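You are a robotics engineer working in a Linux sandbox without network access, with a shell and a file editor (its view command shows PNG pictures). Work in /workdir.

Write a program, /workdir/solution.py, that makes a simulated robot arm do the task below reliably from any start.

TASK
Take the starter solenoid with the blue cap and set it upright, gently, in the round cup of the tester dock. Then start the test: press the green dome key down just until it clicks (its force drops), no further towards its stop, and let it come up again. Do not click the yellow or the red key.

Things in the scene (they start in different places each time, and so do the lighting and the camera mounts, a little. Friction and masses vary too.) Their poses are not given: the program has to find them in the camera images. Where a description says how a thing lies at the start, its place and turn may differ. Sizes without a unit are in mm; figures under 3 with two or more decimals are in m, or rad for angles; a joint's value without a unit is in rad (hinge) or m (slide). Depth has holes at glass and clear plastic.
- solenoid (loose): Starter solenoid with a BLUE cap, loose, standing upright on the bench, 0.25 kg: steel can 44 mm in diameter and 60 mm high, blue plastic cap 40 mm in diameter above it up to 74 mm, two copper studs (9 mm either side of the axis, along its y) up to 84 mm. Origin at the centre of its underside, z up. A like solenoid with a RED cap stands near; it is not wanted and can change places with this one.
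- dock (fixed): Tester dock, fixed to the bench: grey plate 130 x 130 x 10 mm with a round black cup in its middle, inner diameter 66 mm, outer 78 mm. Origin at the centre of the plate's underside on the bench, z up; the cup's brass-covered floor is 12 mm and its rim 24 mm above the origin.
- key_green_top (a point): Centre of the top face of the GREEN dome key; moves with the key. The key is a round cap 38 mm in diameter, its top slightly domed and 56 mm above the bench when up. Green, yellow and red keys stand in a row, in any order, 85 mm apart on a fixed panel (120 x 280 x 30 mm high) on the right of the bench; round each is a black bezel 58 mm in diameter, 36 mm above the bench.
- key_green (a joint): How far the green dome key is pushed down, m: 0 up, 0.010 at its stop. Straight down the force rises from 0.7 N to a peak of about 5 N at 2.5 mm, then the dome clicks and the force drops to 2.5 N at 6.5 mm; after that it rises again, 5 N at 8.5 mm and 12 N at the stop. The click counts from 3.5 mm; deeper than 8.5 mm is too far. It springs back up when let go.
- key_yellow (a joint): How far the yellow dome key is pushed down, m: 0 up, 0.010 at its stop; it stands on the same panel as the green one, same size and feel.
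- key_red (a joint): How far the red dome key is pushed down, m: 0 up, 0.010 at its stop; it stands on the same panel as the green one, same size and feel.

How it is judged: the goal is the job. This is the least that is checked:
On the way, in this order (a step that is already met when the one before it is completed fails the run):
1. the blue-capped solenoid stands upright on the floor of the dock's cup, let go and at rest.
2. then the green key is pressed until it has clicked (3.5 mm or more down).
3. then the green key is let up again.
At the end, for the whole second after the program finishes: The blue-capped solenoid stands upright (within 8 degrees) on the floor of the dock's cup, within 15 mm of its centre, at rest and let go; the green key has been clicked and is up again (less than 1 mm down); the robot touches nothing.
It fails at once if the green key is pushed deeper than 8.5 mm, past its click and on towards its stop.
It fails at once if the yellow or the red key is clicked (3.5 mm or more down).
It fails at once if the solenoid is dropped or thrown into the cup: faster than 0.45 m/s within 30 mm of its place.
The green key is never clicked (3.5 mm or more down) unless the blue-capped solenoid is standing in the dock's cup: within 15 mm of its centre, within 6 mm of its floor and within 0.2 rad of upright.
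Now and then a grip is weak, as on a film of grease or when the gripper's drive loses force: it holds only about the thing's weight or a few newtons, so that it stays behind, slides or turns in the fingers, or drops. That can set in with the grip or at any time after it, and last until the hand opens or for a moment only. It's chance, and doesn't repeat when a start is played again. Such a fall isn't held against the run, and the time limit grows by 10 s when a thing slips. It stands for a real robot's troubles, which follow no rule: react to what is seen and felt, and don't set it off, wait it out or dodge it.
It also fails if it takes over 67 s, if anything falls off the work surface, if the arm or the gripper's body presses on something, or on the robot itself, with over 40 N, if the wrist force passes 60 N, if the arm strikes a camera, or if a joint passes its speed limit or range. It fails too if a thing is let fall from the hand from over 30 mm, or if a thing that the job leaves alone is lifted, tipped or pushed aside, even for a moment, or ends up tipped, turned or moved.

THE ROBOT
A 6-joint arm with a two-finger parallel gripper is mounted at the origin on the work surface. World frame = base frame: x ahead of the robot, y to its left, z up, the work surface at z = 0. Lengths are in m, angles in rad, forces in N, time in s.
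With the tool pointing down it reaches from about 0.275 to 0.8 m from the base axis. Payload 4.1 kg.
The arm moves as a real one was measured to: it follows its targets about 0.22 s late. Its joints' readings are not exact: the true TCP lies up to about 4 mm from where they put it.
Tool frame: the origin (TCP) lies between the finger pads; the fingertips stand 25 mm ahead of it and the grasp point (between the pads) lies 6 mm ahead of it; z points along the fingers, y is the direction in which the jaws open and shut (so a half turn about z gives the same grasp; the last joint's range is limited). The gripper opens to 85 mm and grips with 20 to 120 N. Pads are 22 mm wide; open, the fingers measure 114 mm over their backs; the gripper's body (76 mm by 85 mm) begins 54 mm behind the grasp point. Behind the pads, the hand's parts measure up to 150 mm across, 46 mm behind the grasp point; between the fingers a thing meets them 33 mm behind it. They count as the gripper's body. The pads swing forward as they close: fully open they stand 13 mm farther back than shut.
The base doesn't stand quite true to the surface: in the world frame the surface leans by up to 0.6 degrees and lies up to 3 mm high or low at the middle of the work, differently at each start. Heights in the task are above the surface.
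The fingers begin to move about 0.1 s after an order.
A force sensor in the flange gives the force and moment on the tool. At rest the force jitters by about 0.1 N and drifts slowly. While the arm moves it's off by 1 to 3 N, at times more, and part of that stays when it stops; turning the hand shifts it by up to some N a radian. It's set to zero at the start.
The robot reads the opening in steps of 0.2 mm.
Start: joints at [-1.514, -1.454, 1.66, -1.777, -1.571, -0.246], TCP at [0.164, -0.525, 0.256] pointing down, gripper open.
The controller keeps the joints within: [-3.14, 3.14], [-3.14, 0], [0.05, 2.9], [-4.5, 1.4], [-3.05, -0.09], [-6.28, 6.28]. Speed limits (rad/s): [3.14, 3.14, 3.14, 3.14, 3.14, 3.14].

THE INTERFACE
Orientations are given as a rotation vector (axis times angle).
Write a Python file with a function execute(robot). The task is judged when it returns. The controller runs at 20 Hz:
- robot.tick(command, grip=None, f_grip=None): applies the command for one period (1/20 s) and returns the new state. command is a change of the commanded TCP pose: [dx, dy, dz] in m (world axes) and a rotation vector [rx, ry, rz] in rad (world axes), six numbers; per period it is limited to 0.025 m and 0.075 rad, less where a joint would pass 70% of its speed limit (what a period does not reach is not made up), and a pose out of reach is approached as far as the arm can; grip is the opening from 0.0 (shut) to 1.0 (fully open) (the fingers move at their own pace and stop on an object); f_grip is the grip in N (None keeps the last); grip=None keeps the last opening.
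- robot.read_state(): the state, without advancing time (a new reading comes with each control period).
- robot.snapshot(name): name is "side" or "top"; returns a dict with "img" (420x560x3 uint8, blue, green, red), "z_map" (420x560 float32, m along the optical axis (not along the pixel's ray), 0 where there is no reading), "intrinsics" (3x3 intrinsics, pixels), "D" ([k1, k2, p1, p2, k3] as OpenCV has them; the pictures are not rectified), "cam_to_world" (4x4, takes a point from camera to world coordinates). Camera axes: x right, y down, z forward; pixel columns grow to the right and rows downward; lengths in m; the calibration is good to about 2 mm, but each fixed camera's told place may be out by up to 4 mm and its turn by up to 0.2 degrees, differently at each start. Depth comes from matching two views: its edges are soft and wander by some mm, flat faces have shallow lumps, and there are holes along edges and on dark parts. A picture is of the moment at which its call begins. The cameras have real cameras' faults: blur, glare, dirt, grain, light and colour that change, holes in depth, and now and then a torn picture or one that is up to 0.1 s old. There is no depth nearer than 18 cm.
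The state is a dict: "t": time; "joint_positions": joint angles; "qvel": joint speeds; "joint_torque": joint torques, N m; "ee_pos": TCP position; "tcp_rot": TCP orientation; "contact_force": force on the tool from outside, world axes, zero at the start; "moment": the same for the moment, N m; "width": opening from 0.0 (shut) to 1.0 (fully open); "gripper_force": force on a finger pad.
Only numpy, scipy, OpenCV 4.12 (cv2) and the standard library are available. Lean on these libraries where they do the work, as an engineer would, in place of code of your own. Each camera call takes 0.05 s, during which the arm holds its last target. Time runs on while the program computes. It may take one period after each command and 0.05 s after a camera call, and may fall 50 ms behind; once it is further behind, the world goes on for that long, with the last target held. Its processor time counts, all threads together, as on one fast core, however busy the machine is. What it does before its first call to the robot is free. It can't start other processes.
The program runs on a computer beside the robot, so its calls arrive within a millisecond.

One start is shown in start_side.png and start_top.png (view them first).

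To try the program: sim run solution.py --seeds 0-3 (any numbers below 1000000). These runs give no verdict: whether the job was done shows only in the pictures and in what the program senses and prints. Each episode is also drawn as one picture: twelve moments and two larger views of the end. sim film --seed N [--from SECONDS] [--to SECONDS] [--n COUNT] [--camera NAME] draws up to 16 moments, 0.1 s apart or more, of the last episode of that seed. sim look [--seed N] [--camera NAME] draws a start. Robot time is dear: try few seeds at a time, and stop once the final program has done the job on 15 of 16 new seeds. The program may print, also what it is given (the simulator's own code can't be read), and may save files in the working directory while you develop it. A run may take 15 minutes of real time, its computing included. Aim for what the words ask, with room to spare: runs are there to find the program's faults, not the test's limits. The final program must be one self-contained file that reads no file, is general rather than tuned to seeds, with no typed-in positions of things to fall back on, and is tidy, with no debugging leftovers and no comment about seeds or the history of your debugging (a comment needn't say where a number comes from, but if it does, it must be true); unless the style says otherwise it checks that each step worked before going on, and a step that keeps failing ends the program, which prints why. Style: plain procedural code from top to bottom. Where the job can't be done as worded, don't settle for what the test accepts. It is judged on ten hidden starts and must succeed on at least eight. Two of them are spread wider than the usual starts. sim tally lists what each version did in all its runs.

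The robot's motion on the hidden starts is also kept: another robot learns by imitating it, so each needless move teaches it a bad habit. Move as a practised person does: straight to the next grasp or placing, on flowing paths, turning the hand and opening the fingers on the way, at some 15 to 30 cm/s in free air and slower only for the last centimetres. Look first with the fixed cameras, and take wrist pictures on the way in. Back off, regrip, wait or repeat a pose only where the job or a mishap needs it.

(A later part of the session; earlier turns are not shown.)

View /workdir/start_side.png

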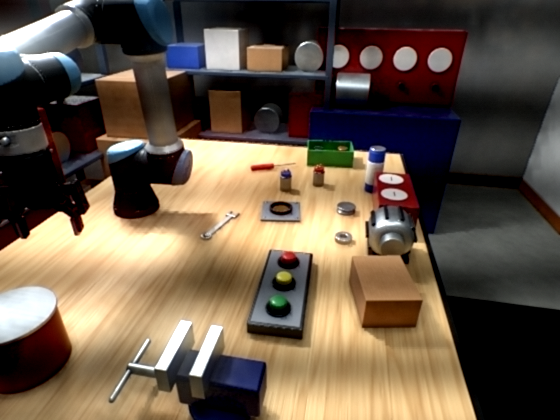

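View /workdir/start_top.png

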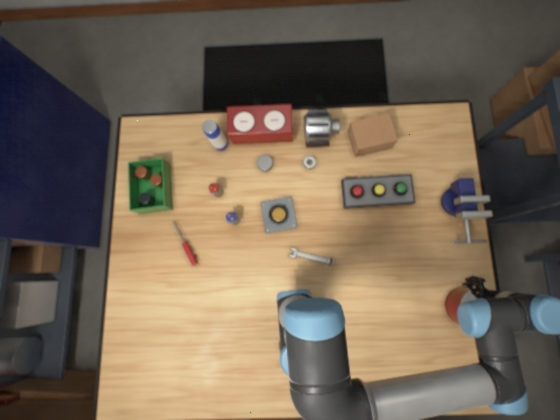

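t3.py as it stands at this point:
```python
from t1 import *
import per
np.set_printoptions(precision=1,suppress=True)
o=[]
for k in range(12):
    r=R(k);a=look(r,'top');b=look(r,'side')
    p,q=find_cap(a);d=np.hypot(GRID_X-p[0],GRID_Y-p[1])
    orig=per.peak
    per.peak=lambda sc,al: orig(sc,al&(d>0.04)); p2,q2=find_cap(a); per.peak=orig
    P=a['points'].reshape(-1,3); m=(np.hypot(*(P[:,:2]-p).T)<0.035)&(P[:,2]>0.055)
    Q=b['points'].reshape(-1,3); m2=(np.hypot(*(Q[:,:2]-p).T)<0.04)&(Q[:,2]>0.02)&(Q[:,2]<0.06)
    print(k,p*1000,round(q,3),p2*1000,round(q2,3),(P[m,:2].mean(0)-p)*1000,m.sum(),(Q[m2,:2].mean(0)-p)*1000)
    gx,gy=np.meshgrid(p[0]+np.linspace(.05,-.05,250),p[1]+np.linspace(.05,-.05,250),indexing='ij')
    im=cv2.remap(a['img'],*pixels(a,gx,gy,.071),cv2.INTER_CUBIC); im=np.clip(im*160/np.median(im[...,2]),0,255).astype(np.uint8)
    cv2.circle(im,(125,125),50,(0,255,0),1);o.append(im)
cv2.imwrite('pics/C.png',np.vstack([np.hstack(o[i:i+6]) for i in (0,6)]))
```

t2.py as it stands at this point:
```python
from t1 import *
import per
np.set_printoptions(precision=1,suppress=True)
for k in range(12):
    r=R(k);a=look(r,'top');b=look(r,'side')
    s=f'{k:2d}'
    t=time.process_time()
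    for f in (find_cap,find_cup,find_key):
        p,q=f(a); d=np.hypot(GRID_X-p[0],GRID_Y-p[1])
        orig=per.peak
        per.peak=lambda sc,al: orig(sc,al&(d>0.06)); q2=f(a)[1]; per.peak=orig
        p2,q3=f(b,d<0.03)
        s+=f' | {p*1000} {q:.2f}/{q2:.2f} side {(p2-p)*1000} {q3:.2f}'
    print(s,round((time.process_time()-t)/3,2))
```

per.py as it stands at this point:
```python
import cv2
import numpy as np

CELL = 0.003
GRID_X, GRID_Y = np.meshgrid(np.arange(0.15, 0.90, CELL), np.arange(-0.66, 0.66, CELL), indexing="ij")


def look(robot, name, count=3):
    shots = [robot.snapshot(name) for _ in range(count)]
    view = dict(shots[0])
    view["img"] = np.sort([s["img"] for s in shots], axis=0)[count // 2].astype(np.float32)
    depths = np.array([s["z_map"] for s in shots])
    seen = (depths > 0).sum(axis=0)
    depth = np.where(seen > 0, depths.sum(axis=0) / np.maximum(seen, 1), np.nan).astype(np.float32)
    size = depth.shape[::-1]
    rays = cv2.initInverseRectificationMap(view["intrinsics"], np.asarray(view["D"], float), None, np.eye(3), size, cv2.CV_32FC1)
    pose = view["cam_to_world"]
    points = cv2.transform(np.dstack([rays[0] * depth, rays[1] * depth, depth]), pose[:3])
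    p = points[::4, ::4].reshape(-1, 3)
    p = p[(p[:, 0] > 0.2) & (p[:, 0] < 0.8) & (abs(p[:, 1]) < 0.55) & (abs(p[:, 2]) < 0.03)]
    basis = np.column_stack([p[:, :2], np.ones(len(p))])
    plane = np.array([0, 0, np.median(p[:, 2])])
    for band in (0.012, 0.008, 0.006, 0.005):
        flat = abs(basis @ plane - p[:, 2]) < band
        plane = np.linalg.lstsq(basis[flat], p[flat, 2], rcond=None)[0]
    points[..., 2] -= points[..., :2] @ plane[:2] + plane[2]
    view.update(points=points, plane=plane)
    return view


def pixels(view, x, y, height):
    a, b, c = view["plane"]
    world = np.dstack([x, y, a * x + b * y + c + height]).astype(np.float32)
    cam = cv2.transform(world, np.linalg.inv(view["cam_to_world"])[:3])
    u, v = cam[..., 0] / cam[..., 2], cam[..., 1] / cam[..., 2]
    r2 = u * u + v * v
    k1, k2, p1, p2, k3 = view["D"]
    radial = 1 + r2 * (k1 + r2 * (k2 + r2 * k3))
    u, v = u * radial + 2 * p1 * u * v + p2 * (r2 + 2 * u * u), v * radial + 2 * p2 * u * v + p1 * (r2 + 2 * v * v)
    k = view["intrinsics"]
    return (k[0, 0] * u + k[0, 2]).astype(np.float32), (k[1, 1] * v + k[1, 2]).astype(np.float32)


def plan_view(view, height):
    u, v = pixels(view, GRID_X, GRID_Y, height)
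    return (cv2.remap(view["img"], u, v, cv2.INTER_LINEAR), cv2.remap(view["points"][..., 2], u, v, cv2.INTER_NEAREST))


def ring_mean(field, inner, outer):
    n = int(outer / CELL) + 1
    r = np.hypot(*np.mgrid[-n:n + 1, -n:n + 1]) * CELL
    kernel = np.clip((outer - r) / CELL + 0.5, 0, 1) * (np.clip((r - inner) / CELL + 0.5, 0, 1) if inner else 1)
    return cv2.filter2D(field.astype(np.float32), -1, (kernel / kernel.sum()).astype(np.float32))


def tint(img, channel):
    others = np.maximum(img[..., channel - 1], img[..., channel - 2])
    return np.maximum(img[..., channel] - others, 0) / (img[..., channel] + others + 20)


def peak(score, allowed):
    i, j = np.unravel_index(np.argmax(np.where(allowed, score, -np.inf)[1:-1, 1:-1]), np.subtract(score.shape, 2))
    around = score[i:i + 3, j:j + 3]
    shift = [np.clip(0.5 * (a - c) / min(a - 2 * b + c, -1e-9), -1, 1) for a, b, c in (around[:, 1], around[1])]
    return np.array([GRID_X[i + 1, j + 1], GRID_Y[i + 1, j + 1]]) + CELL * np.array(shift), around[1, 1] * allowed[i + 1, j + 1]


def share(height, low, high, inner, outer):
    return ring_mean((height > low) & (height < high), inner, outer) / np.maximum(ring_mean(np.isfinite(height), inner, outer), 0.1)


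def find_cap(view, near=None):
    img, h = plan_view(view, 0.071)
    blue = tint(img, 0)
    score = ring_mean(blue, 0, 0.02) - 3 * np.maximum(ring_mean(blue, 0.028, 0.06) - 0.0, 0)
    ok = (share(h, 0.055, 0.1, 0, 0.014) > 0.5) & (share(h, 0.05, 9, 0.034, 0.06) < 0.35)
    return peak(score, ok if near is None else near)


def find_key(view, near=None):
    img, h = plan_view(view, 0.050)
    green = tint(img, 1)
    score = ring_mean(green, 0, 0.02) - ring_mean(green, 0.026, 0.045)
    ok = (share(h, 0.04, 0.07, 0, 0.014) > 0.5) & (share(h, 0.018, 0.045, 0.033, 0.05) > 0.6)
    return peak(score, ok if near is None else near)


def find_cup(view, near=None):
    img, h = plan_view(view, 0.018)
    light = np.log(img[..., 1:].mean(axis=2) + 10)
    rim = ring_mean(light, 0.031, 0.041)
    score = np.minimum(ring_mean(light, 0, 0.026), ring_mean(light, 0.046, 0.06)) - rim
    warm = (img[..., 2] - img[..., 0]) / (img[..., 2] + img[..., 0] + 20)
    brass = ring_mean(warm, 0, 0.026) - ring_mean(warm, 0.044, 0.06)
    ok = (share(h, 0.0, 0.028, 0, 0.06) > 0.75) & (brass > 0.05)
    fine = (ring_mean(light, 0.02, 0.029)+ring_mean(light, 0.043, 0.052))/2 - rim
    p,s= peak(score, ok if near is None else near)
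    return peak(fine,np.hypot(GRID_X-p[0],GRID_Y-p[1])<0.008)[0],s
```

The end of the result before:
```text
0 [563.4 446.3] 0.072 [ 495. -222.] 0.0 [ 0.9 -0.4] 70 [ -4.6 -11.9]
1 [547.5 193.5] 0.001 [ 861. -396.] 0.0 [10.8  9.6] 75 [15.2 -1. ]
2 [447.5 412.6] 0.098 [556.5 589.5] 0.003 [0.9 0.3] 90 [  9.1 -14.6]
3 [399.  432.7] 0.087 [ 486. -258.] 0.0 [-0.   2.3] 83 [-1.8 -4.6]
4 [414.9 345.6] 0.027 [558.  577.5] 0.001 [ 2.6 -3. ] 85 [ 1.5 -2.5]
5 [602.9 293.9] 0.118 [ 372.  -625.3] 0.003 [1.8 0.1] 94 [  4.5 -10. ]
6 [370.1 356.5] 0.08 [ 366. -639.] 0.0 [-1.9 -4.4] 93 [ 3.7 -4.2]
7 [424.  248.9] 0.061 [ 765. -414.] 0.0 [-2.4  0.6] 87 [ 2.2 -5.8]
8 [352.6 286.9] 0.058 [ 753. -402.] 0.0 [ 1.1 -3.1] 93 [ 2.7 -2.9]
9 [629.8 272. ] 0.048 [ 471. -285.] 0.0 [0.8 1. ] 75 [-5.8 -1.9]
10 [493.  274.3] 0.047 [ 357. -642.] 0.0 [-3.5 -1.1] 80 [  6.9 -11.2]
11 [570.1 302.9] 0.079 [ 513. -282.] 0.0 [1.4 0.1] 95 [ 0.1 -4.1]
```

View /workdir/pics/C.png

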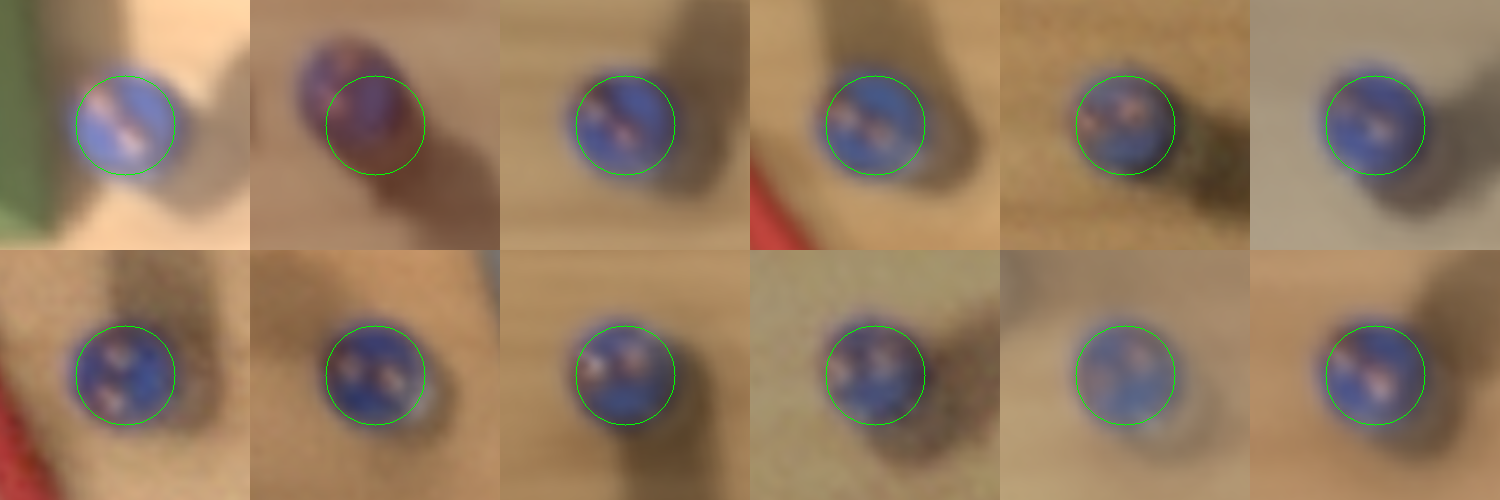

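```bash
cd /workdir; python3 - <<'E'
s=open('per.py').read()
a=s.index('def find_cap');b=s.index('def find_cup')
s=s[:a]+'''def chroma(img, channel):
    total = img.sum(axis=2)
    return (3 * img[..., channel] - total) / (total + 30)


def spot(field, allowed):
    smooth = ring_mean(field, 0, 0.016)
    n = round(0.045 / CELL)
    circle = cv2.circle(np.zeros((2 * n + 1,) * 2, np.uint8), (n, n), n, 1)
    rough, contrast = peak(smooth - cv2.dilate(smooth, circle), allowed)
    near = np.hypot(GRID_X - rough[0], GRID_Y - rough[1]) < 0.015
    return peak(ring_mean(field, 0, 0.02), near)[0], contrast


def find_cap(view, near=None):
    img, h = plan_view(view, 0.070)
    ok = (share(h, 0.055, 0.1, 0, 0.014) > 0.5) & (share(h, 0.05, 9, 0.034, 0.06) < 0.35)
    return spot(chroma(img,0), ok if near is None else near)


def find_key(view, near=None):
    img, h = plan_view(view, 0.050)
    ok = (share(h, 0.04, 0.07, 0, 0.014) > 0.5) & (share(h, 0.018, 0.045, 0.033, 0.05) > 0.6)
    green = (img[...,1]-img[...,2])/(img[...,1]+img[...,2]+20)
    return spot(green, ok if near is None else near)


'''+s[b:]
open('per.py','w').write(s)
E
python3 t3.py; python3 t2.py | cut -d'|' -f4
```

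View /workdir/pics/C.png

```text
0 [563.1 445.9] 0.299 [696.2 657. ] 0.007 [1.3 0. ] 70 [ -4.5 -12. ]
1 [559.9 204.1] 0.218 [567.6 587.1] 0.092 [-0.9  1. ] 82 [  3.3 -10.3]
2 [447.  412.3] 0.424 [557.4 589.2] 0.162 [1.5 0.6] 90 [  9.6 -14.3]
3 [399.  432.6] 0.418 [560.1 581.5] 0.13 [0.  2.4] 83 [-1.8 -4.5]
4 [415.3 345.1] 0.335 [564.8 579.9] 0.113 [ 2.1 -2.6] 85 [ 1.1 -2. ]
5 [603.2 294. ] 0.336 [691.8 657. ] 0.028 [1.5 0. ] 94 [  4.2 -10. ]
6 [370.2 356.5] 0.396 [696.  564.9] 0.012 [-2.1 -4.4] 93 [ 3.5 -4.2]
7 [424.  248.4] 0.363 [ 363.1 -636.9] 0.027 [-2.4  1.2] 87 [ 2.3 -5.6]
8 [352.9 287.2] 0.386 [558.3 579.9] 0.134 [ 0.7 -3.4] 93 [ 2.4 -3.1]
9 [630.7 271.5] 0.307 [ 371.1 -630.3] 0.008 [-0.1  1.5] 75 [-6.6 -1.4]
10 [492.7 273.7] 0.296 [683.4 651.7] 0.014 [-3.3 -0.5] 80 [  7.2 -10.6]
11 [569.9 302.8] 0.386 [563.  582.2] 0.146 [1.6 0.2] 95 [ 0.2 -4. ]
 [ 441.7 -297.8] 0.20/-0.02 side [  2.9 -18.7] 0.38 0.17
 [ 440.5 -263. ] 0.22/-0.05 side [ 3.9 -4.4] 0.45 0.2
 [ 464.6 -189.9] 0.20/-0.02 side [ 10.5 -23. ] 0.30 0.2
 [ 492.4 -249.6] 0.23/-0.03 side [ 4.7 -9.1] 0.42 0.17
 [ 425.7 -364.9] 0.23/-0.03 side [ 2.6 -6. ] 0.36 0.18
 [529.5 -96.4] 0.22/-0.04 side [  7.7 -27.3] 0.31 0.19
 [ 419.4 -207.3] 0.22/-0.04 side [ 6.9 -9.1] 0.25 0.21
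 [ 524.3 -166.4] 0.23/-0.04 side [  4.3 -18.8] 0.20 0.18
 [ 632.9 -141.2] 0.21/-0.04 side [ 2.4 -8.1] 0.18 0.18
 [ 482.8 -284.3] 0.23/-0.03 side [ -0.6 -15.8] 0.18 0.22
 [ 513.9 -267.9] 0.16/-0.01 side [  7.8 -16.6] 0.31 0.2
 [ 502.2 -203.4] 0.23/-0.01 side [ 1.9 -1.6] 0.10 0.17
```

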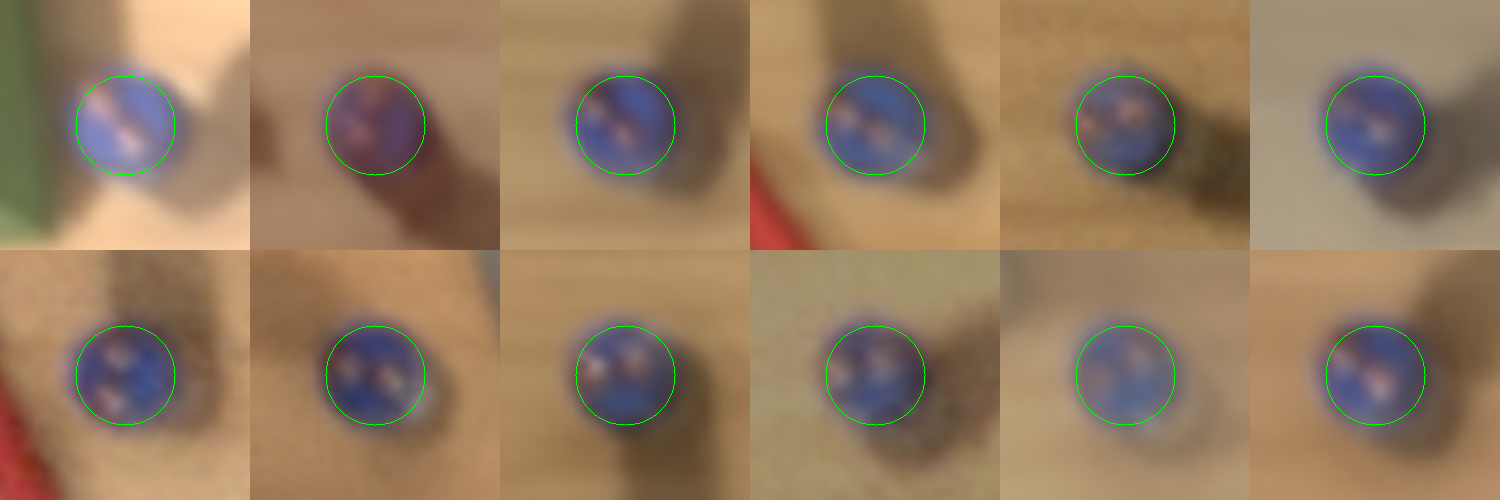

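```bash
cd /workdir; cat > mot.py <<'E'

from scipy.spatial.transform import Rotation as Rot
DT=0.05

def step(robot, hand, pos=None, rot=None, grip=None, force=None):
    pos = hand["pos"] if pos is None else np.asarray(pos, float)
    rot = hand["rot"] if rot is None else rot
    state = robot.tick(np.r_[pos - hand["pos"], (rot * hand["rot"].inv()).as_rotvec()], grip, force)
    hand.update(pos=pos, rot=rot)
    return state

def route(corners, blends):
    corners = [np.asarray(c, float) for c in corners]
    t = np.linspace(0, 1, 30)[:, None]
    pts = [corners[0][None]]
    for a, b, c, blend in zip(corners, corners[1:], corners[2:], blends):
        p = b + (a - b) * min(0.5, blend / np.linalg.norm(a - b))
        q = b + (c - b) * min(0.5, blend / np.linalg.norm(c - b))
        pts.append((1 - t) ** 2 * p + 2 * t * (1 - t) * b + t ** 2 * q)
    pts = np.vstack(pts + [corners[-1][None]])
    s = np.r_[0, np.cumsum(np.linalg.norm(np.diff(pts, axis=0), axis=1))]
    even = np.linspace(0, s[-1], int(s[-1] / 0.001) + 3)
    return np.column_stack([np.interp(even, s, c) for c in pts.T]), even

def travel(robot, hand, corners, blends, rot, speed=0.28, end=0.0, grip=None):
    pts, s = route([hand["pos"]] + corners, blends)
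    bend = np.linalg.norm(np.gradient(np.gradient(pts, s, axis=0), s, axis=0), axis=1)
    v = np.minimum(speed, np.sqrt(0.8 / (bend + 1e-6))); v[0]=0; v[-1]=end
    v = np.sqrt(np.min(v[None] ** 2 + 2 * 0.5 * abs(s[:, None] - s[None]), axis=1))
    t = np.r_[0, np.cumsum(2 * np.diff(s) / (v[1:] + v[:-1]))]
    n=int(np.ceil(t[-1]/DT)); r0=hand['rot']; turn=(rot*r0.inv()).as_rotvec()
    for k in range(1,n+1):
        u=min(1,k/n/0.8); u=u*u*(3-2*u)
        st=step(robot,hand,[np.interp(k/n*t[-1],t,c) for c in pts.T],Rot.from_rotvec(turn*u)*r0,grip)
    return st

def execute(robot):
    s=robot.read_state()
    hand=dict(pos=s['ee_pos'].copy(),rot=Rot.from_rotvec(s['tcp_rot']))
    top=look(robot,'top');side=look(robot,'side')
    cap,cup,key=[f(top)[0] for f in (find_cap,find_cup,find_key)]
    plane=(top['plane']+side['plane'])/2; plane[2]-=0.6*plane@[.5,0,1]
    at=lambda p,h: np.r_[p,plane@np.r_[p,1]+h]
    print(cap,cup,key,plane)
    rot=hand['rot']
    travel(robot,hand,[[0.40,-0.15,0.23],at(cap,0.175),at(cap,0.064)],[0.3,0.06],rot,grip=0.85)
    for _ in range(4): step(robot,hand)
    for _ in range(16): step(robot,hand,grip=0,force=30)
    travel(robot,hand,[at(cap,0.125),at(cup,0.125),at(cup,0.094)],[0.03,0.02],rot,speed=0.2,end=0.015)
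    for k in range(60):
        s=step(robot,hand,hand['pos']-[0,0,0.015*DT])
        if k==6: f0=s['contact_force'][2]
        if k>6 and s['contact_force'][2]-f0>3: break
    print('contact',s['t'],s['ee_pos']-at(cup,0.076))
    step(robot,hand,np.r_[hand['pos'][:2],s['ee_pos'][2]])
    for _ in range(6): step(robot,hand)
    for _ in range(10): step(robot,hand,grip=0.8)
    travel(robot,hand,[at(cup,0.17),(at(cup,0.17)+at(key,0.15))/2],[0.04],rot)
    travel(robot,hand,[at(key,0.15),at(key,0.056+0.025+0.012)],[0.04],rot,grip=0)
    for _ in range(8): s=step(robot,hand)
    look(robot,'top');look(robot,'side')
    f0=s['contact_force'][2];pk=0
    for k in range(80):
        s=step(robot,hand,hand['pos']-[0,0,0.007*DT]); f=s['contact_force'][2]-f0; pk=max(pk,f)
        if pk>3.5 and f<pk-1.0 or f>8: break
    print('click',s['t'],s['ee_pos']-at(key,0.081))
    travel(robot,hand,[at(key,0.14)],[],rot)
    for _ in range(6): s=step(robot,hand)
E
cat > wrap.py <<'E'

_execute = execute
def execute(robot):
    import pickle, time
    log=[];shots=[]
    class P:
        cmd=np.zeros(3)
        def read_state(s): return robot.read_state()
        def snapshot(s,n):
            t=robot.read_state()['t']; r=robot.snapshot(n); shots.append((t,n,r)); return r
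        def tick(s,c,grip=None,f_grip=None):
            if 'fault' in globals(): c,grip,f_grip=fault(robot,log,c,grip,f_grip)
            st=robot.tick(c,grip,f_grip); s.cmd=s.cmd+np.array(c[:3]); log.append(dict(st,cmd=s.cmd+p0,grip=grip)); return st
    p0=robot.read_state()['ee_pos'].copy()
    try: _execute(P())
    finally:
        name='/workdir/logs/%d.pkl'%(time.time()*1000)
        if globals().get('END_LOOK',1):
            for n in ('top','side'):
                for _ in range(3): P().snapshot(n)
        pickle.dump((log,shots),open(name,'wb')); print(name,'end t=%.1f'%log[-1]['t'] if log else '')
E
mkdir -p logs; cat per.py mot.py wrap.py > dev.py; time sim run dev.py --seeds 2-3; python3 -c "import matplotlib"
```

```text
seed 2: ran (19.65 s, 0.1 s of it while the program computed)
  peaks (forces smoothed over 0.04 s; joint_speed as a share of its limit): {'wrist_N': 17.53, 'joint_speed': 0.23}
  printed:
    [0.41533261 0.34514021] [0.54509821 0.19140906] [ 0.42570364 -0.364844  ] [ 0.00486718  0.00772276 -0.0025707 ]
    contact 9.15 [-1.27212566e-04 -1.14874221e-05  6.01119732e-05]
    click 17.0 [-1.77096370e-06 -2.22417017e-05 -2.97996487e-03]
    /workdir/logs/1799215096599.pkl end t=18.1
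seed 3: ran (18.18 s, 0.08 s of it while the program computed)
  peaks (forces smoothed over 0.04 s; joint_speed as a share of its limit): {'wrist_N': 16.07, 'joint_speed': 0.22}
  printed:
    [0.55988186 0.2040701 ] [0.57492089 0.05058282] [ 0.44047577 -0.262992  ] [ 9.81970518e-03  6.98225206e-05 -7.93265051e-03]
    contact 8.5333 [-1.47642745e-04  2.35338904e-05  1.27156828e-05]
    click 15.5333 [ 4.43214374e-05 -4.45123188e-06 -3.03186762e-03]
    /workdir/logs/1799215095602.pkl end t=16.6
seed 2 drawn, picture: /workdir/pics/film_14_2.png
seed 3 drawn, picture: /workdir/pics/film_14_3.png
2 run

real	0m35.480s
user	0m0.032s
sys	0m0.004s
Traceback (most recent call last):
  File "<string>", line 1, in <module>
    import matplotlib
ModuleNotFoundError: No module named 'matplotlib'
```

View /workdir/pics/film_14_2.png

```bash
cd /workdir; cat > show.py <<'E'
import pickle,sys,numpy as np
np.set_printoptions(precision=2,suppress=True,linewidth=200,floatmode='fixed',sign=' ')
log,_=pickle.load(open(sys.argv[1],'rb'))
n=int(sys.argv[4]) if len(sys.argv)>4 else 1
for s in log[::n]:
    if float(sys.argv[2])<=s['t']<=float(sys.argv[3]):
        print('%.2f'%s['t'],'cz %.1f'%(s['cmd'][2]*1e3),'p %.0f %.0f %.2f'%tuple(s['ee_pos']*1e3),'F',s['contact_force'],'M %.3f %.3f'%tuple(s['moment'][:2]),'w %.1f g %.0f'%(s['width']*85,s['gripper_force']))
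E
python3 show.py logs/1799215096599.pkl 0 4.5 5;python3 show.py logs/1799215096599.pkl 4.5 10.3; python3 show.py logs/1799215096599.pkl 13.5 19
```

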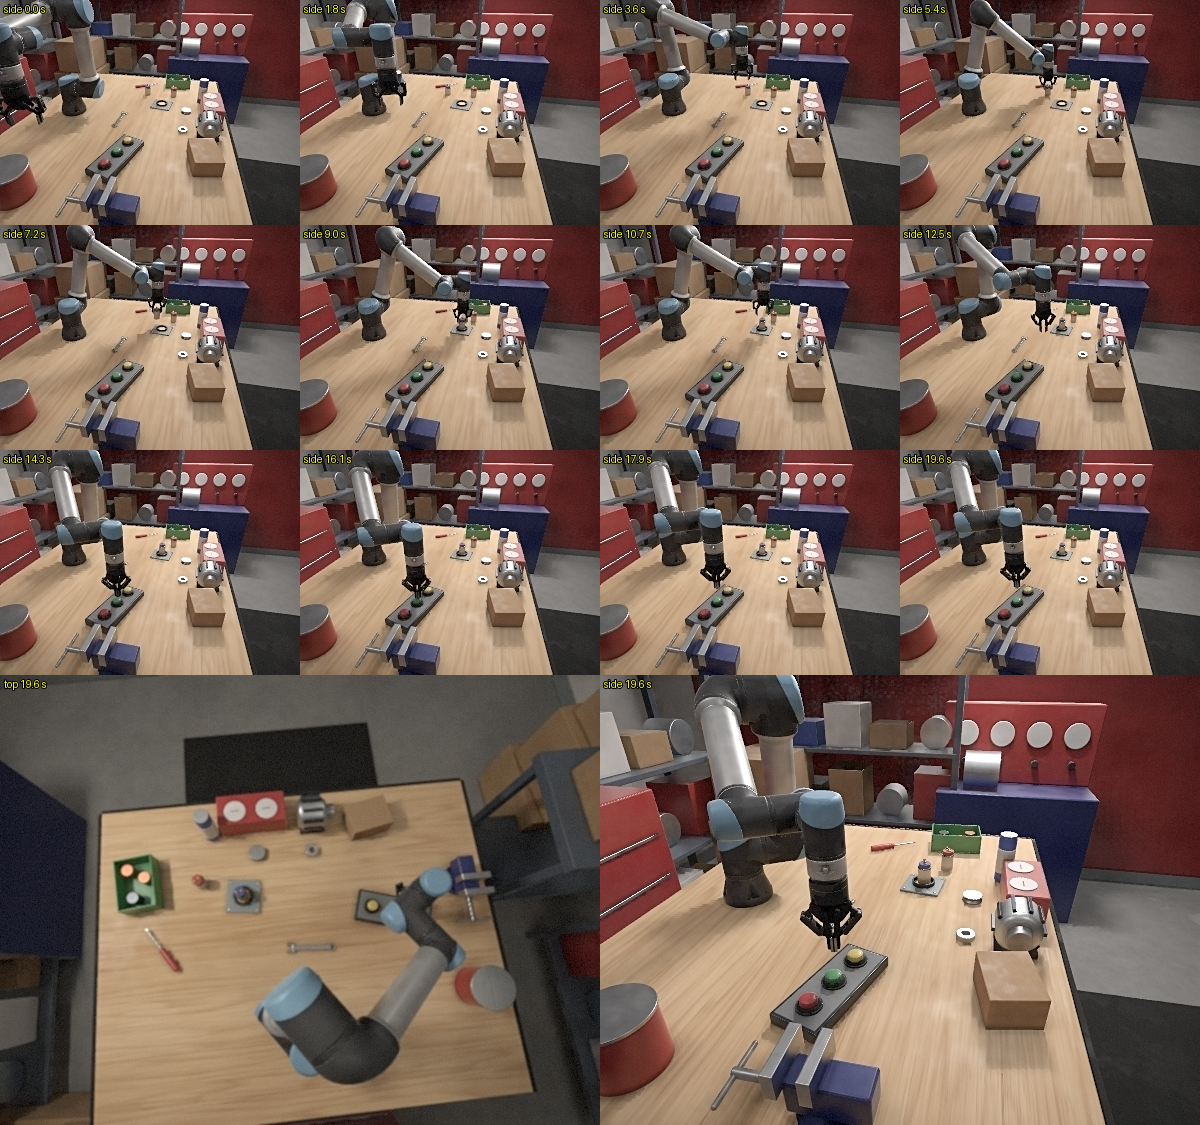

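```text
0.45 cz 256.3 p 164 -525 256.31 F [ 0.10  0.20 -0.10] M -0.002 0.002 w 85.1 g 0
0.70 cz 255.0 p 166 -521 255.95 F [ 0.28 -0.28  0.16] M -0.054 0.032 w 72.2 g 0
0.95 cz 251.8 p 181 -498 254.46 F [-0.56 -0.72  0.54] M -0.068 0.049 w 72.2 g 0
1.20 cz 247.7 p 211 -452 251.43 F [-1.46 -0.71 -0.30] M -0.015 0.013 w 72.2 g 0
1.45 cz 243.6 p 248 -394 247.46 F [-0.21 -0.28 -1.17] M -0.005 -0.011 w 72.2 g 0
1.70 cz 239.2 p 285 -335 243.19 F [ 0.12 -1.08 -0.54] M -0.008 -0.016 w 72.2 g 0
1.95 cz 234.1 p 318 -275 238.55 F [-1.61 -0.49 -0.08] M 0.006 -0.012 w 72.2 g 0
2.20 cz 228.5 p 347 -211 233.35 F [-0.36  0.40 -0.84] M -0.011 -0.017 w 72.2 g 0
2.45 cz 222.3 p 370 -145 227.59 F [-0.37 -0.67 -0.10] M -0.005 -0.016 w 72.2 g 0
2.70 cz 215.6 p 388 -78 221.34 F [-0.55 -1.08 -0.01] M -0.002 -0.017 w 72.2 g 0
2.95 cz 208.6 p 400 -10 214.65 F [-0.20 -1.27  0.54] M 0.007 -0.016 w 72.2 g 0
3.20 cz 201.3 p 407 59 207.64 F [-0.54 -1.03  0.48] M 0.001 -0.010 w 72.2 g 0
3.45 cz 193.8 p 410 128 200.43 F [-0.45  0.27  0.30] M 0.009 -0.003 w 72.2 g 0
3.70 cz 186.4 p 412 198 193.20 F [-0.02 -1.51  0.55] M -0.007 -0.001 w 72.2 g 0
3.95 cz 176.3 p 414 265 185.93 F [ 0.87  0.17  0.80] M 0.059 -0.013 w 72.2 g 0
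4.20 cz 145.8 p 415 316 171.26 F [-0.50  0.37  1.01] M 0.065 -0.003 w 72.2 g 0
4.45 cz 96.6 p 416 340 136.87 F [ 0.14  1.02  0.67] M 0.054 -0.004 w 72.2 g 0
4.50 cz 88.5 p 416 342 127.69 F [-1.33  1.45  1.94] M 0.038 -0.008 w 72.2 g 0
4.55 cz 81.7 p 416 343 118.35 F [ 0.14  0.37 -0.12] M 0.026 -0.011 w 72.2 g 0
4.60 cz 76.1 p 416 344 109.29 F [ 0.41 -0.28  0.47] M 0.024 -0.015 w 72.2 g 0
4.65 cz 71.7 p 416 344 100.82 F [ 0.27 -0.86  0.62] M 0.010 -0.001 w 72.2 g 0
4.70 cz 68.6 p 416 345 93.17 F [ 0.11 -0.71  0.75] M 0.010 -0.010 w 72.2 g 0
4.75 cz 66.9 p 416 345 86.48 F [ 0.15 -0.10 -0.15] M 0.004 -0.009 w 72.2 g 0
4.80 cz 66.1 p 416 345 80.88 F [ 0.34  0.33 -0.33] M 0.003 0.003 w 72.2 g 0
4.85 cz 66.1 p 415 345 76.41 F [ 0.36  0.25 -0.67] M 0.003 0.002 w 72.2 g 0
4.90 cz 66.1 p 415 345 73.05 F [-0.23 -0.30 -0.35] M -0.006 0.003 w 72.2 g 0
4.95 cz 66.1 p 415 345 70.78 F [-0.15  0.07 -0.27] M 0.010 -0.013 w 72.2 g 0
5.00 cz 66.1 p 415 345 69.11 F [-0.18  0.12 -0.84] M -0.001 -0.003 w 72.2 g 0
5.05 cz 66.1 p 415 345 68.04 F [-0.44 -0.05  0.21] M 0.001 0.008 w 72.2 g 0
5.10 cz 66.1 p 415 345 67.35 F [ 0.44 -0.47 -0.12] M 0.000 0.009 w 72.2 g 0
5.15 cz 66.1 p 415 345 66.91 F [-0.14 -0.45  0.13] M 0.000 -0.006 w 66.6 g 0
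5.20 cz 66.1 p 415 345 66.62 F [ 0.05  0.22 -0.01] M -0.010 0.004 w 59.3 g 0
5.25 cz 66.1 p 415 345 66.44 F [-0.06 -0.12  0.53] M 0.011 0.003 w 52.0 g 0
5.30 cz 66.1 p 415 345 66.32 F [-5.63 -2.18  8.33] M -0.662 1.823 w 44.5 g 4
5.35 cz 66.1 p 415 345 66.49 F [-0.98 -0.61  4.43] M -0.117 0.271 w 42.6 g 31
5.40 cz 66.1 p 415 345 66.49 F [-1.13 -0.99  5.63] M -0.185 0.302 w 42.6 g 31
5.45 cz 66.1 p 415 345 66.48 F [-0.84 -1.26  5.92] M -0.208 0.354 w 42.6 g 31
5.50 cz 66.1 p 415 345 66.48 F [-1.45 -1.20  6.01] M -0.238 0.393 w 42.6 g 31
5.55 cz 66.1 p 415 345 66.47 F [-1.31 -1.45  6.13] M -0.259 0.405 w 42.6 g 31
5.60 cz 66.1 p 415 345 66.47 F [-1.35 -1.08  6.29] M -0.259 0.418 w 42.6 g 31
5.65 cz 66.1 p 415 345 66.47 F [-1.37 -1.01  6.06] M -0.263 0.430 w 42.6 g 31
5.70 cz 66.1 p 415 345 66.48 F [-1.37 -1.29  6.78] M -0.267 0.440 w 42.6 g 31
5.75 cz 66.1 p 415 345 66.47 F [-1.55 -1.58  6.57] M -0.251 0.441 w 42.6 g 31
5.80 cz 66.1 p 415 345 66.47 F [-1.41 -1.39  6.66] M -0.258 0.427 w 42.6 g 31
5.85 cz 66.9 p 416 345 66.47 F [-1.60 -1.53  6.50] M -0.265 0.435 w 42.6 g 31
5.90 cz 68.5 p 415 345 66.50 F [-0.72 -0.40  4.22] M -0.116 0.174 w 42.6 g 31
5.95 cz 71.5 p 415 345 66.59 F [-0.10  0.16 -2.06] M 0.049 -0.062 w 42.6 g 31
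6.00 cz 75.7 p 415 345 66.93 F [-0.03 -0.16 -3.42] M -0.023 0.005 w 42.6 g 31
6.05 cz 81.0 p 415 345 68.10 F [-0.85  0.14 -3.01] M 0.007 -0.002 w 42.6 g 31
6.10 cz 87.6 p 415 345 70.17 F [-0.05  0.12 -4.03] M -0.008 -0.026 w 42.6 g 31
6.15 cz 95.3 p 415 345 73.21 F [-0.00  0.63 -4.14] M 0.005 -0.025 w 42.6 g 31
6.20 cz 103.9 p 415 345 77.28 F [ 0.80  0.25 -4.49] M 0.004 -0.019 w 42.6 g 31
6.25 cz 111.3 p 415 345 82.42 F [-0.11 -1.03 -4.10] M 0.011 -0.015 w 42.6 g 31
6.30 cz 117.1 p 415 345 88.50 F [ 0.81 -0.27 -4.13] M 0.031 0.003 w 42.6 g 31
6.35 cz 121.5 p 416 344 95.04 F [-0.55  1.71 -3.28] M 0.055 0.021 w 42.6 g 31
6.40 cz 124.7 p 417 344 101.53 F [-1.08 -0.15 -3.36] M 0.078 0.039 w 42.6 g 31
6.45 cz 126.5 p 418 342 107.51 F [-0.11  0.44 -2.33] M 0.087 0.041 w 42.6 g 31
6.50 cz 127.0 p 420 339 112.73 F [-0.67 -0.04 -2.85] M 0.095 0.054 w 42.6 g 31
6.55 cz 127.0 p 423 336 116.98 F [ 0.21  0.66 -3.10] M 0.098 0.068 w 42.6 g 31
6.60 cz 127.0 p 427 332 120.19 F [-1.38 -0.49 -3.06] M 0.081 0.055 w 42.6 g 31
6.65 cz 126.9 p 431 327 122.43 F [-0.87 -0.16 -4.01] M 0.065 0.036 w 42.6 g 31
6.70 cz 126.9 p 436 321 123.94 F [ 0.21  1.01 -3.63] M 0.048 0.032 w 42.6 g 31
6.75 cz 126.9 p 442 314 124.92 F [ 0.72  0.93 -2.89] M 0.035 0.018 w 42.6 g 31
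6.80 cz 126.9 p 447 308 125.55 F [ 1.26  1.08 -3.24] M 0.035 0.004 w 42.6 g 31
6.85 cz 126.8 p 453 301 125.95 F [ 0.43  0.23 -2.29] M 0.011 -0.005 w 42.6 g 31
6.90 cz 126.8 p 459 293 126.21 F [-0.70  0.03 -2.57] M 0.002 -0.012 w 42.6 g 31
6.95 cz 126.8 p 466 286 126.35 F [ 0.11  0.29 -2.78] M -0.005 -0.000 w 42.6 g 31
7.00 cz 126.8 p 472 279 126.44 F [ 0.69  0.02 -3.07] M 0.007 -0.006 w 42.6 g 31
7.05 cz 126.7 p 478 271 126.49 F [-0.25  0.61 -3.02] M 0.008 -0.014 w 42.6 g 31
7.10 cz 126.7 p 484 264 126.51 F [-0.24  0.60 -2.49] M -0.002 -0.011 w 42.6 g 31
7.15 cz 126.7 p 491 257 126.51 F [ 0.90  0.14 -2.09] M -0.003 -0.013 w 42.6 g 31
7.20 cz 126.7 p 497 249 126.43 F [ 0.02 -0.25 -3.03] M 0.006 -0.014 w 42.6 g 31
7.25 cz 126.6 p 503 242 126.46 F [-0.77 -0.24 -2.55] M 0.010 -0.022 w 42.6 g 31
7.30 cz 126.5 p 509 234 126.47 F [ 0.47  0.01 -2.31] M -0.002 -0.030 w 42.6 g 31
7.35 cz 125.2 p 516 227 126.44 F [-1.07  0.48 -3.11] M -0.035 -0.037 w 42.6 g 31
7.40 cz 122.6 p 521 220 126.33 F [-0.42 -0.17 -2.89] M -0.048 -0.050 w 42.6 g 31
7.45 cz 119.0 p 527 214 125.90 F [ 0.28 -0.76 -2.74] M -0.076 -0.095 w 42.6 g 31
7.50 cz 113.9 p 531 208 124.90 F [ 0.68 -0.49 -2.60] M -0.089 -0.087 w 42.6 g 31
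7.55 cz 108.0 p 535 203 123.13 F [ 0.60 -0.58 -1.83] M -0.101 -0.083 w 42.6 g 31
7.60 cz 103.1 p 538 200 120.43 F [ 0.62 -0.69 -1.61] M -0.097 -0.104 w 42.6 g 31
7.65 cz 99.4 p 541 197 116.88 F [ 0.09 -1.03 -2.38] M -0.086 -0.092 w 42.6 g 31
7.70 cz 96.9 p 542 195 112.83 F [ 0.44  0.17 -3.06] M -0.058 -0.050 w 42.6 g 31
7.75 cz 95.6 p 543 194 108.72 F [-0.04 -0.27 -3.70] M -0.046 -0.038 w 42.6 g 31
7.80 cz 94.8 p 544 193 105.06 F [-0.31 -0.27 -2.66] M -0.026 -0.030 w 42.6 g 31
7.85 cz 94.1 p 544 192 102.10 F [-0.56 -0.64 -3.15] M -0.028 -0.029 w 42.6 g 31
7.90 cz 93.3 p 544 192 99.60 F [-1.03 -0.70 -3.20] M -0.011 -0.010 w 42.6 g 31
7.95 cz 92.6 p 545 192 97.67 F [-0.43 -0.33 -2.63] M -0.009 -0.007 w 42.6 g 31
8.00 cz 91.8 p 545 192 96.16 F [ 0.36 -0.32 -2.42] M -0.000 -0.006 w 42.6 g 31
8.05 cz 91.1 p 545 192 94.91 F [ 0.16  0.17 -2.37] M -0.019 -0.006 w 42.6 g 31
8.10 cz 90.3 p 545 191 93.84 F [ 0.32 -0.37 -1.64] M 0.007 -0.009 w 42.6 g 31
8.15 cz 89.6 p 545 191 92.88 F [ 0.39 -0.31 -2.41] M 0.005 -0.005 w 42.6 g 31
8.20 cz 88.8 p 545 191 92.00 F [ 0.26 -0.09 -2.34] M -0.001 -0.011 w 42.6 g 31
8.25 cz 88.1 p 545 191 91.16 F [-0.26  0.14 -2.54] M -0.013 -0.005 w 42.6 g 31
8.30 cz 87.3 p 545 191 90.36 F [-0.13  0.30 -2.44] M -0.006 -0.007 w 42.6 g 31
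8.35 cz 86.6 p 545 191 89.57 F [ 0.19  0.05 -2.30] M 0.009 -0.009 w 42.6 g 31
8.40 cz 85.8 p 545 191 88.80 F [ 0.34 -0.00 -2.59] M 0.001 -0.006 w 42.6 g 31
8.45 cz 85.1 p 545 191 88.04 F [ 0.68 -0.50 -2.83] M 0.004 0.001 w 42.6 g 31
8.50 cz 84.3 p 545 191 87.29 F [ 0.47 -0.45 -2.89] M -0.009 -0.013 w 42.6 g 31
8.55 cz 83.6 p 545 191 86.52 F [ 0.21 -0.17 -2.96] M 0.010 -0.007 w 42.6 g 31
8.60 cz 82.8 p 545 191 85.78 F [ 0.27 -0.43 -2.85] M -0.002 -0.016 w 42.6 g 31
8.65 cz 82.1 p 545 191 85.02 F [ 0.39 -0.44 -2.61] M 0.007 -0.005 w 42.6 g 31
8.70 cz 81.3 p 545 191 84.26 F [ 0.16 -0.37 -2.61] M 0.012 -0.020 w 42.6 g 31
8.75 cz 80.6 p 545 191 83.52 F [ 0.20 -0.26 -3.09] M 0.005 0.003 w 42.6 g 31
8.80 cz 79.8 p 545 191 82.76 F [ 0.24 -0.46 -2.56] M 0.005 -0.000 w 42.6 g 31
8.85 cz 79.1 p 545 191 82.01 F [ 0.07 -0.05 -2.44] M -0.003 -0.005 w 42.6 g 31
8.90 cz 78.3 p 545 191 81.27 F [ 0.52  0.10 -2.86] M 0.002 0.004 w 42.6 g 31
8.95 cz 77.6 p 545 191 80.51 F [ 0.06 -0.01 -3.02] M -0.002 -0.013 w 42.6 g 31
9.00 cz 76.8 p 545 191 79.77 F [-0.05 -0.05 -2.61] M 0.003 -0.010 w 42.6 g 31
9.05 cz 76.1 p 545 191 79.02 F [ 0.24 -0.49 -2.56] M -0.005 -0.003 w 42.6 g 31
9.10 cz 75.3 p 545 191 78.27 F [ 0.06 -0.02 -2.53] M -0.004 0.004 w 42.6 g 31
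9.15 cz 74.6 p 545 191 77.62 F [-1.94 -1.21  8.03] M -0.123 0.651 w 42.6 g 32
9.20 cz 77.6 p 545 191 77.51 F [-4.53 -0.81 16.95] M -0.229 1.403 w 42.6 g 33
9.25 cz 77.6 p 546 191 77.49 F [-4.47 -1.11 18.14] M -0.263 1.516 w 42.6 g 33
9.30 cz 77.6 p 546 191 77.57 F [-2.35 -0.83 12.01] M -0.151 0.835 w 42.6 g 32
9.35 cz 77.6 p 546 191 77.63 F [-0.14 -0.14  7.53] M -0.039 0.244 w 42.6 g 32
9.40 cz 77.6 p 545 191 77.68 F [ 0.69  0.03  4.87] M 0.044 -0.136 w 42.6 g 32
9.45 cz 77.6 p 545 191 77.70 F [ 0.96  0.16  2.63] M 0.072 -0.304 w 42.6 g 31
9.50 cz 77.6 p 545 191 77.72 F [ 1.35  0.07  2.23] M 0.063 -0.270 w 42.6 g 31
9.55 cz 77.6 p 545 191 77.74 F [ 0.78  0.04  2.08] M 0.046 -0.252 w 42.6 g 31
9.60 cz 77.6 p 545 191 77.73 F [ 0.89 -0.38  1.65] M 0.047 -0.244 w 42.6 g 31
9.65 cz 77.6 p 545 191 77.59 F [-0.09 -0.41  0.60] M 0.009 0.012 w 48.5 g 0
9.70 cz 77.6 p 545 191 77.58 F [-0.10 -0.18  0.61] M 0.004 0.011 w 55.7 g 0
9.75 cz 77.6 p 545 191 77.60 F [-0.05 -0.28  0.93] M 0.010 0.008 w 63.0 g 0
9.80 cz 77.6 p 545 191 77.61 F [ 0.25 -0.34  0.69] M -0.001 0.011 w 67.8 g 0
9.85 cz 77.6 p 545 191 77.61 F [-0.08 -0.44  0.60] M -0.003 -0.008 w 68.0 g 0
9.90 cz 77.6 p 545 191 77.61 F [-0.08 -0.05  0.66] M -0.011 0.009 w 68.0 g 0
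9.95 cz 77.6 p 545 191 77.62 F [-0.09  0.10  0.33] M -0.008 -0.001 w 68.0 g 0
10.00 cz 77.6 p 545 191 77.62 F [-0.06 -0.16  0.57] M -0.000 -0.000 w 68.0 g 0
10.05 cz 78.4 p 545 191 77.62 F [ 0.05 -0.51  0.75] M -0.003 -0.008 w 68.0 g 0
10.10 cz 80.0 p 545 191 77.66 F [-0.21 -0.09  0.05] M -0.003 -0.001 w 68.0 g 0
10.15 cz 83.0 p 545 191 77.88 F [-0.03 -0.39 -0.02] M 0.005 -0.004 w 68.0 g 0
10.20 cz 87.2 p 545 191 78.53 F [-0.21 -0.54  0.11] M -0.015 -0.002 w 68.0 g 0
10.25 cz 92.5 p 545 191 79.80 F [-0.04 -1.01 -0.68] M 0.001 0.002 w 68.0 g 0
10.30 cz 99.1 p 545 191 81.90 F [ 0.58 -0.53 -1.15] M -0.004 -0.005 w 68.0 g 0
13.50 cz 127.5 p 433 -335 144.64 F [ 0.40 -0.71  0.50] M -0.102 0.015 w 0.0 g 0
13.55 cz 119.9 p 431 -343 141.49 F [-0.24 -0.23  0.18] M -0.109 0.028 w 0.0 g 0
13.60 cz 111.9 p 430 -350 137.41 F [-0.68 -1.45  0.61] M -0.113 0.027 w 0.0 g 0
13.65 cz 105.1 p 428 -355 132.32 F [ 0.27 -0.95  1.33] M -0.096 0.022 w 0.0 g 0
13.70 cz 99.6 p 428 -358 126.37 F [-0.43 -1.42  0.26] M -0.063 0.022 w 0.0 g 0
13.75 cz 95.3 p 427 -361 120.13 F [ 0.16 -0.69 -0.02] M -0.057 0.016 w 0.0 g 0
13.80 cz 92.2 p 427 -362 113.97 F [-0.27 -0.88  0.32] M -0.051 0.020 w 0.0 g 0
13.85 cz 90.5 p 426 -363 108.25 F [ 0.01 -1.08 -0.15] M -0.038 0.012 w 0.0 g 0
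13.90 cz 89.7 p 426 -364 103.28 F [ 0.50  0.08  0.43] M -0.014 0.011 w 0.0 g 0
13.95 cz 89.7 p 426 -364 99.22 F [-0.20  0.11  0.07] M -0.010 0.009 w 0.0 g 0
14.00 cz 89.7 p 426 -364 96.20 F [-0.38 -0.80 -0.09] M -0.010 -0.005 w 0.0 g 0
14.05 cz 89.7 p 426 -365 94.01 F [ 0.56  0.10  0.43] M 0.011 0.008 w 0.0 g 0
14.10 cz 89.7 p 426 -365 92.47 F [ 0.69 -0.32  0.38] M 0.010 0.009 w 0.0 g 0
14.15 cz 89.7 p 426 -365 91.48 F [ 0.47 -0.08  0.42] M -0.006 0.010 w 0.0 g 0
14.20 cz 89.7 p 426 -365 90.84 F [ 0.13 -0.34  0.36] M -0.001 0.010 w 0.0 g 0
14.25 cz 89.7 p 426 -365 90.42 F [ 0.43 -0.00  0.33] M 0.009 0.006 w 0.0 g 0
14.30 cz 89.7 p 426 -365 90.16 F [ 0.49  0.21  0.54] M -0.001 -0.000 w 0.0 g 0
14.65 cz 89.3 p 426 -365 89.70 F [ 0.36 -0.27  0.54] M 0.002 0.007 w 0.0 g 0
14.70 cz 89.0 p 426 -365 89.67 F [ 0.23  0.06  0.58] M -0.009 0.004 w 0.0 g 0
14.75 cz 88.6 p 426 -365 89.58 F [ 0.58 -0.24  0.56] M -0.001 -0.004 w 0.0 g 0
14.80 cz 88.3 p 426 -365 89.43 F [-0.11 -0.03  0.21] M -0.007 0.001 w 0.0 g 0
14.85 cz 87.9 p 426 -365 89.20 F [-0.06 -0.05  0.30] M -0.005 -0.011 w 0.0 g 0
14.90 cz 87.6 p 426 -365 88.93 F [ 0.14  0.07  0.63] M 0.002 -0.003 w 0.0 g 0
14.95 cz 87.2 p 426 -365 88.64 F [-0.03  0.15  0.51] M 0.004 0.005 w 0.0 g 0
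15.00 cz 86.9 p 426 -365 88.32 F [ 0.02  0.32  0.55] M -0.007 0.006 w 0.0 g 0
15.05 cz 86.5 p 426 -365 88.00 F [ 0.14  0.25  0.55] M -0.001 0.001 w 0.0 g 0
15.10 cz 86.2 p 426 -365 87.66 F [-0.69  0.56  0.64] M -0.004 0.004 w 0.0 g 0
15.15 cz 85.8 p 426 -365 87.32 F [-0.38  0.24  0.88] M 0.001 0.011 w 0.0 g 0
15.20 cz 85.5 p 426 -365 86.98 F [-0.09  0.31  0.38] M 0.004 0.000 w 0.0 g 0
15.25 cz 85.1 p 426 -365 86.63 F [-0.12  0.02  0.16] M 0.000 0.000 w 0.0 g 0
15.30 cz 84.8 p 426 -365 86.28 F [ 0.03  0.20  0.49] M -0.007 -0.001 w 0.0 g 0
15.35 cz 84.4 p 426 -365 85.93 F [-0.42  0.25  0.17] M -0.005 0.011 w 0.0 g 0
15.40 cz 84.1 p 426 -365 85.58 F [ 0.10  0.04  1.01] M 0.010 0.025 w 0.0 g 0
15.45 cz 83.7 p 426 -365 85.24 F [ 0.25 -0.24  1.06] M 0.001 0.009 w 0.0 g 0
15.50 cz 83.4 p 426 -365 84.88 F [-0.17  0.42  1.01] M 0.003 0.010 w 0.0 g 0
15.55 cz 83.0 p 426 -365 84.54 F [ 0.06  0.17  0.85] M -0.012 0.011 w 0.0 g 0
15.60 cz 82.7 p 426 -365 84.19 F [-0.50 -0.10  0.68] M -0.010 0.014 w 0.0 g 0
15.65 cz 82.3 p 426 -365 83.83 F [ 0.05  0.24  0.51] M 0.002 0.012 w 0.0 g 0
15.70 cz 82.0 p 426 -365 83.49 F [ 0.19 -0.12  0.83] M 0.004 0.000 w 0.0 g 0
15.75 cz 81.6 p 426 -365 83.14 F [-0.45  0.05  0.51] M 0.002 -0.002 w 0.0 g 0
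15.80 cz 81.3 p 426 -365 82.79 F [ 0.05  0.23  0.78] M -0.009 0.001 w 0.0 g 0
15.85 cz 80.9 p 426 -365 82.44 F [-0.38  0.13  0.81] M -0.004 0.022 w 0.0 g 0
15.90 cz 80.6 p 426 -365 82.09 F [ 0.17  0.54  0.49] M 0.008 0.020 w 0.0 g 0
15.95 cz 80.2 p 426 -365 81.74 F [ 0.09 -0.10  0.66] M 0.001 0.007 w 0.0 g 0
16.00 cz 79.9 p 426 -365 81.39 F [-0.36 -0.11  0.52] M -0.011 0.012 w 0.0 g 0
16.05 cz 79.5 p 426 -365 81.04 F [-0.22 -0.01  0.80] M 0.005 0.016 w 0.0 g 0
16.10 cz 79.2 p 426 -365 80.69 F [-0.23  0.16  0.75] M -0.001 0.004 w 0.0 g 0
16.15 cz 78.8 p 426 -365 80.34 F [-0.08 -0.16  0.49] M -0.003 0.015 w 0.0 g 0
16.20 cz 78.5 p 426 -365 79.99 F [ 0.02  0.02  0.74] M -0.010 0.003 w 0.0 g 0
16.25 cz 78.1 p 426 -365 79.64 F [ 0.15 -0.17  0.48] M 0.003 0.003 w 0.0 g 0
16.30 cz 77.8 p 426 -365 79.29 F [ 0.37 -0.16  0.75] M -0.000 0.010 w 0.0 g 0
16.35 cz 77.4 p 426 -365 78.94 F [ 0.62 -0.04  0.74] M -0.003 -0.000 w 0.0 g 0
16.40 cz 77.1 p 426 -365 78.59 F [ 0.46 -0.12  0.17] M 0.002 0.002 w 0.0 g 0
16.45 cz 76.7 p 426 -365 78.24 F [-0.04  0.08  1.03] M 0.045 0.038 w 0.0 g 0
16.50 cz 76.4 p 426 -365 77.93 F [ 0.07  0.34  2.07] M 0.176 0.171 w 0.0 g 1
16.55 cz 76.0 p 426 -365 77.62 F [-0.34  0.73  3.06] M 0.282 0.255 w 0.0 g 1
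16.60 cz 75.7 p 426 -365 77.30 F [-1.31  1.19  3.80] M 0.367 0.345 w 0.0 g 2
16.65 cz 75.3 p 426 -365 76.97 F [-1.46  1.43  4.24] M 0.430 0.409 w 0.0 g 2
16.70 cz 75.0 p 426 -365 76.65 F [-1.62  1.90  4.71] M 0.488 0.460 w 0.0 g 2
16.75 cz 74.6 p 426 -365 76.31 F [-1.84  1.59  4.85] M 0.522 0.483 w 0.0 g 2
16.80 cz 74.3 p 426 -365 75.97 F [-2.02  1.61  4.94] M 0.539 0.516 w 0.0 g 2
16.85 cz 73.9 p 426 -365 75.62 F [-1.82  1.53  5.02] M 0.551 0.543 w 0.0 g 2
16.90 cz 73.6 p 426 -365 75.28 F [-2.07  1.56  5.44] M 0.545 0.544 w 0.0 g 2
16.95 cz 73.2 p 426 -365 74.97 F [-2.69  2.60  7.50] M 0.825 0.778 w 0.0 g 4
17.00 cz 72.9 p 426 -365 74.70 F [-3.39  3.33  9.62] M 1.083 0.992 w 0.0 g 5
17.05 cz 73.6 p 426 -365 74.46 F [-4.43  4.65 11.93] M 1.337 1.222 w 0.0 g 6
17.10 cz 75.2 p 426 -365 74.26 F [-4.70  5.41 12.81] M 1.444 1.323 w 0.0 g 6
17.15 cz 78.0 p 426 -365 74.25 F [-4.28  4.77 10.91] M 1.237 1.158 w 0.0 g 5
17.20 cz 82.0 p 426 -365 74.59 F [-2.53  2.56  5.58] M 0.740 0.700 w 0.0 g 3
17.25 cz 87.1 p 426 -365 75.52 F [-1.16  1.46  3.60] M 0.409 0.402 w 0.0 g 2
17.30 cz 93.3 p 426 -365 77.37 F [-0.77  0.87  2.35] M 0.239 0.188 w 0.0 g 1
17.35 cz 100.7 p 426 -365 80.10 F [ 0.05  0.97 -0.85] M 0.005 -0.002 w 0.0 g 0
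17.40 cz 108.9 p 426 -365 83.85 F [-0.13  0.21 -1.07] M 0.008 -0.003 w 0.0 g 0
17.45 cz 116.3 p 426 -365 88.70 F [ 0.42  0.35 -1.80] M -0.005 -0.009 w 0.0 g 0
17.50 cz 122.5 p 426 -365 94.48 F [ 0.43 -0.42 -1.38] M 0.009 -0.012 w 0.0 g 0
17.55 cz 127.6 p 426 -365 100.82 F [ 0.24  0.11 -0.20] M -0.008 -0.012 w 0.0 g 0
17.60 cz 131.6 p 426 -365 107.25 F [ 1.00 -0.35  0.62] M -0.001 -0.004 w 0.0 g 0
17.65 cz 134.4 p 426 -365 113.38 F [ 0.12 -0.64  0.45] M 0.005 0.000 w 0.0 g 0
17.70 cz 135.9 p 426 -365 118.94 F [ 0.17 -0.65 -0.76] M -0.003 -0.010 w 0.0 g 0
17.75 cz 136.7 p 426 -365 123.72 F [-0.52 -0.43 -1.39] M 0.003 -0.023 w 0.0 g 0
17.80 cz 136.7 p 426 -365 127.60 F [-0.07 -0.74  0.32] M 0.003 -0.018 w 0.0 g 0
17.85 cz 136.7 p 426 -365 130.54 F [ 0.00 -0.14  0.35] M 0.005 -0.001 w 0.0 g 0
17.90 cz 136.7 p 426 -365 132.63 F [-0.41 -0.22 -0.04] M -0.010 -0.004 w 0.0 g 0
17.95 cz 136.7 p 426 -365 134.04 F [-0.29 -0.38 -0.20] M 0.003 -0.023 w 0.0 g 0
18.00 cz 136.7 p 426 -365 134.97 F [ 0.21 -0.27 -0.19] M -0.003 -0.004 w 0.0 g 0
18.05 cz 136.7 p 426 -365 135.59 F [ 0.34 -0.22  0.07] M 0.006 -0.007 w 0.0 g 0
```

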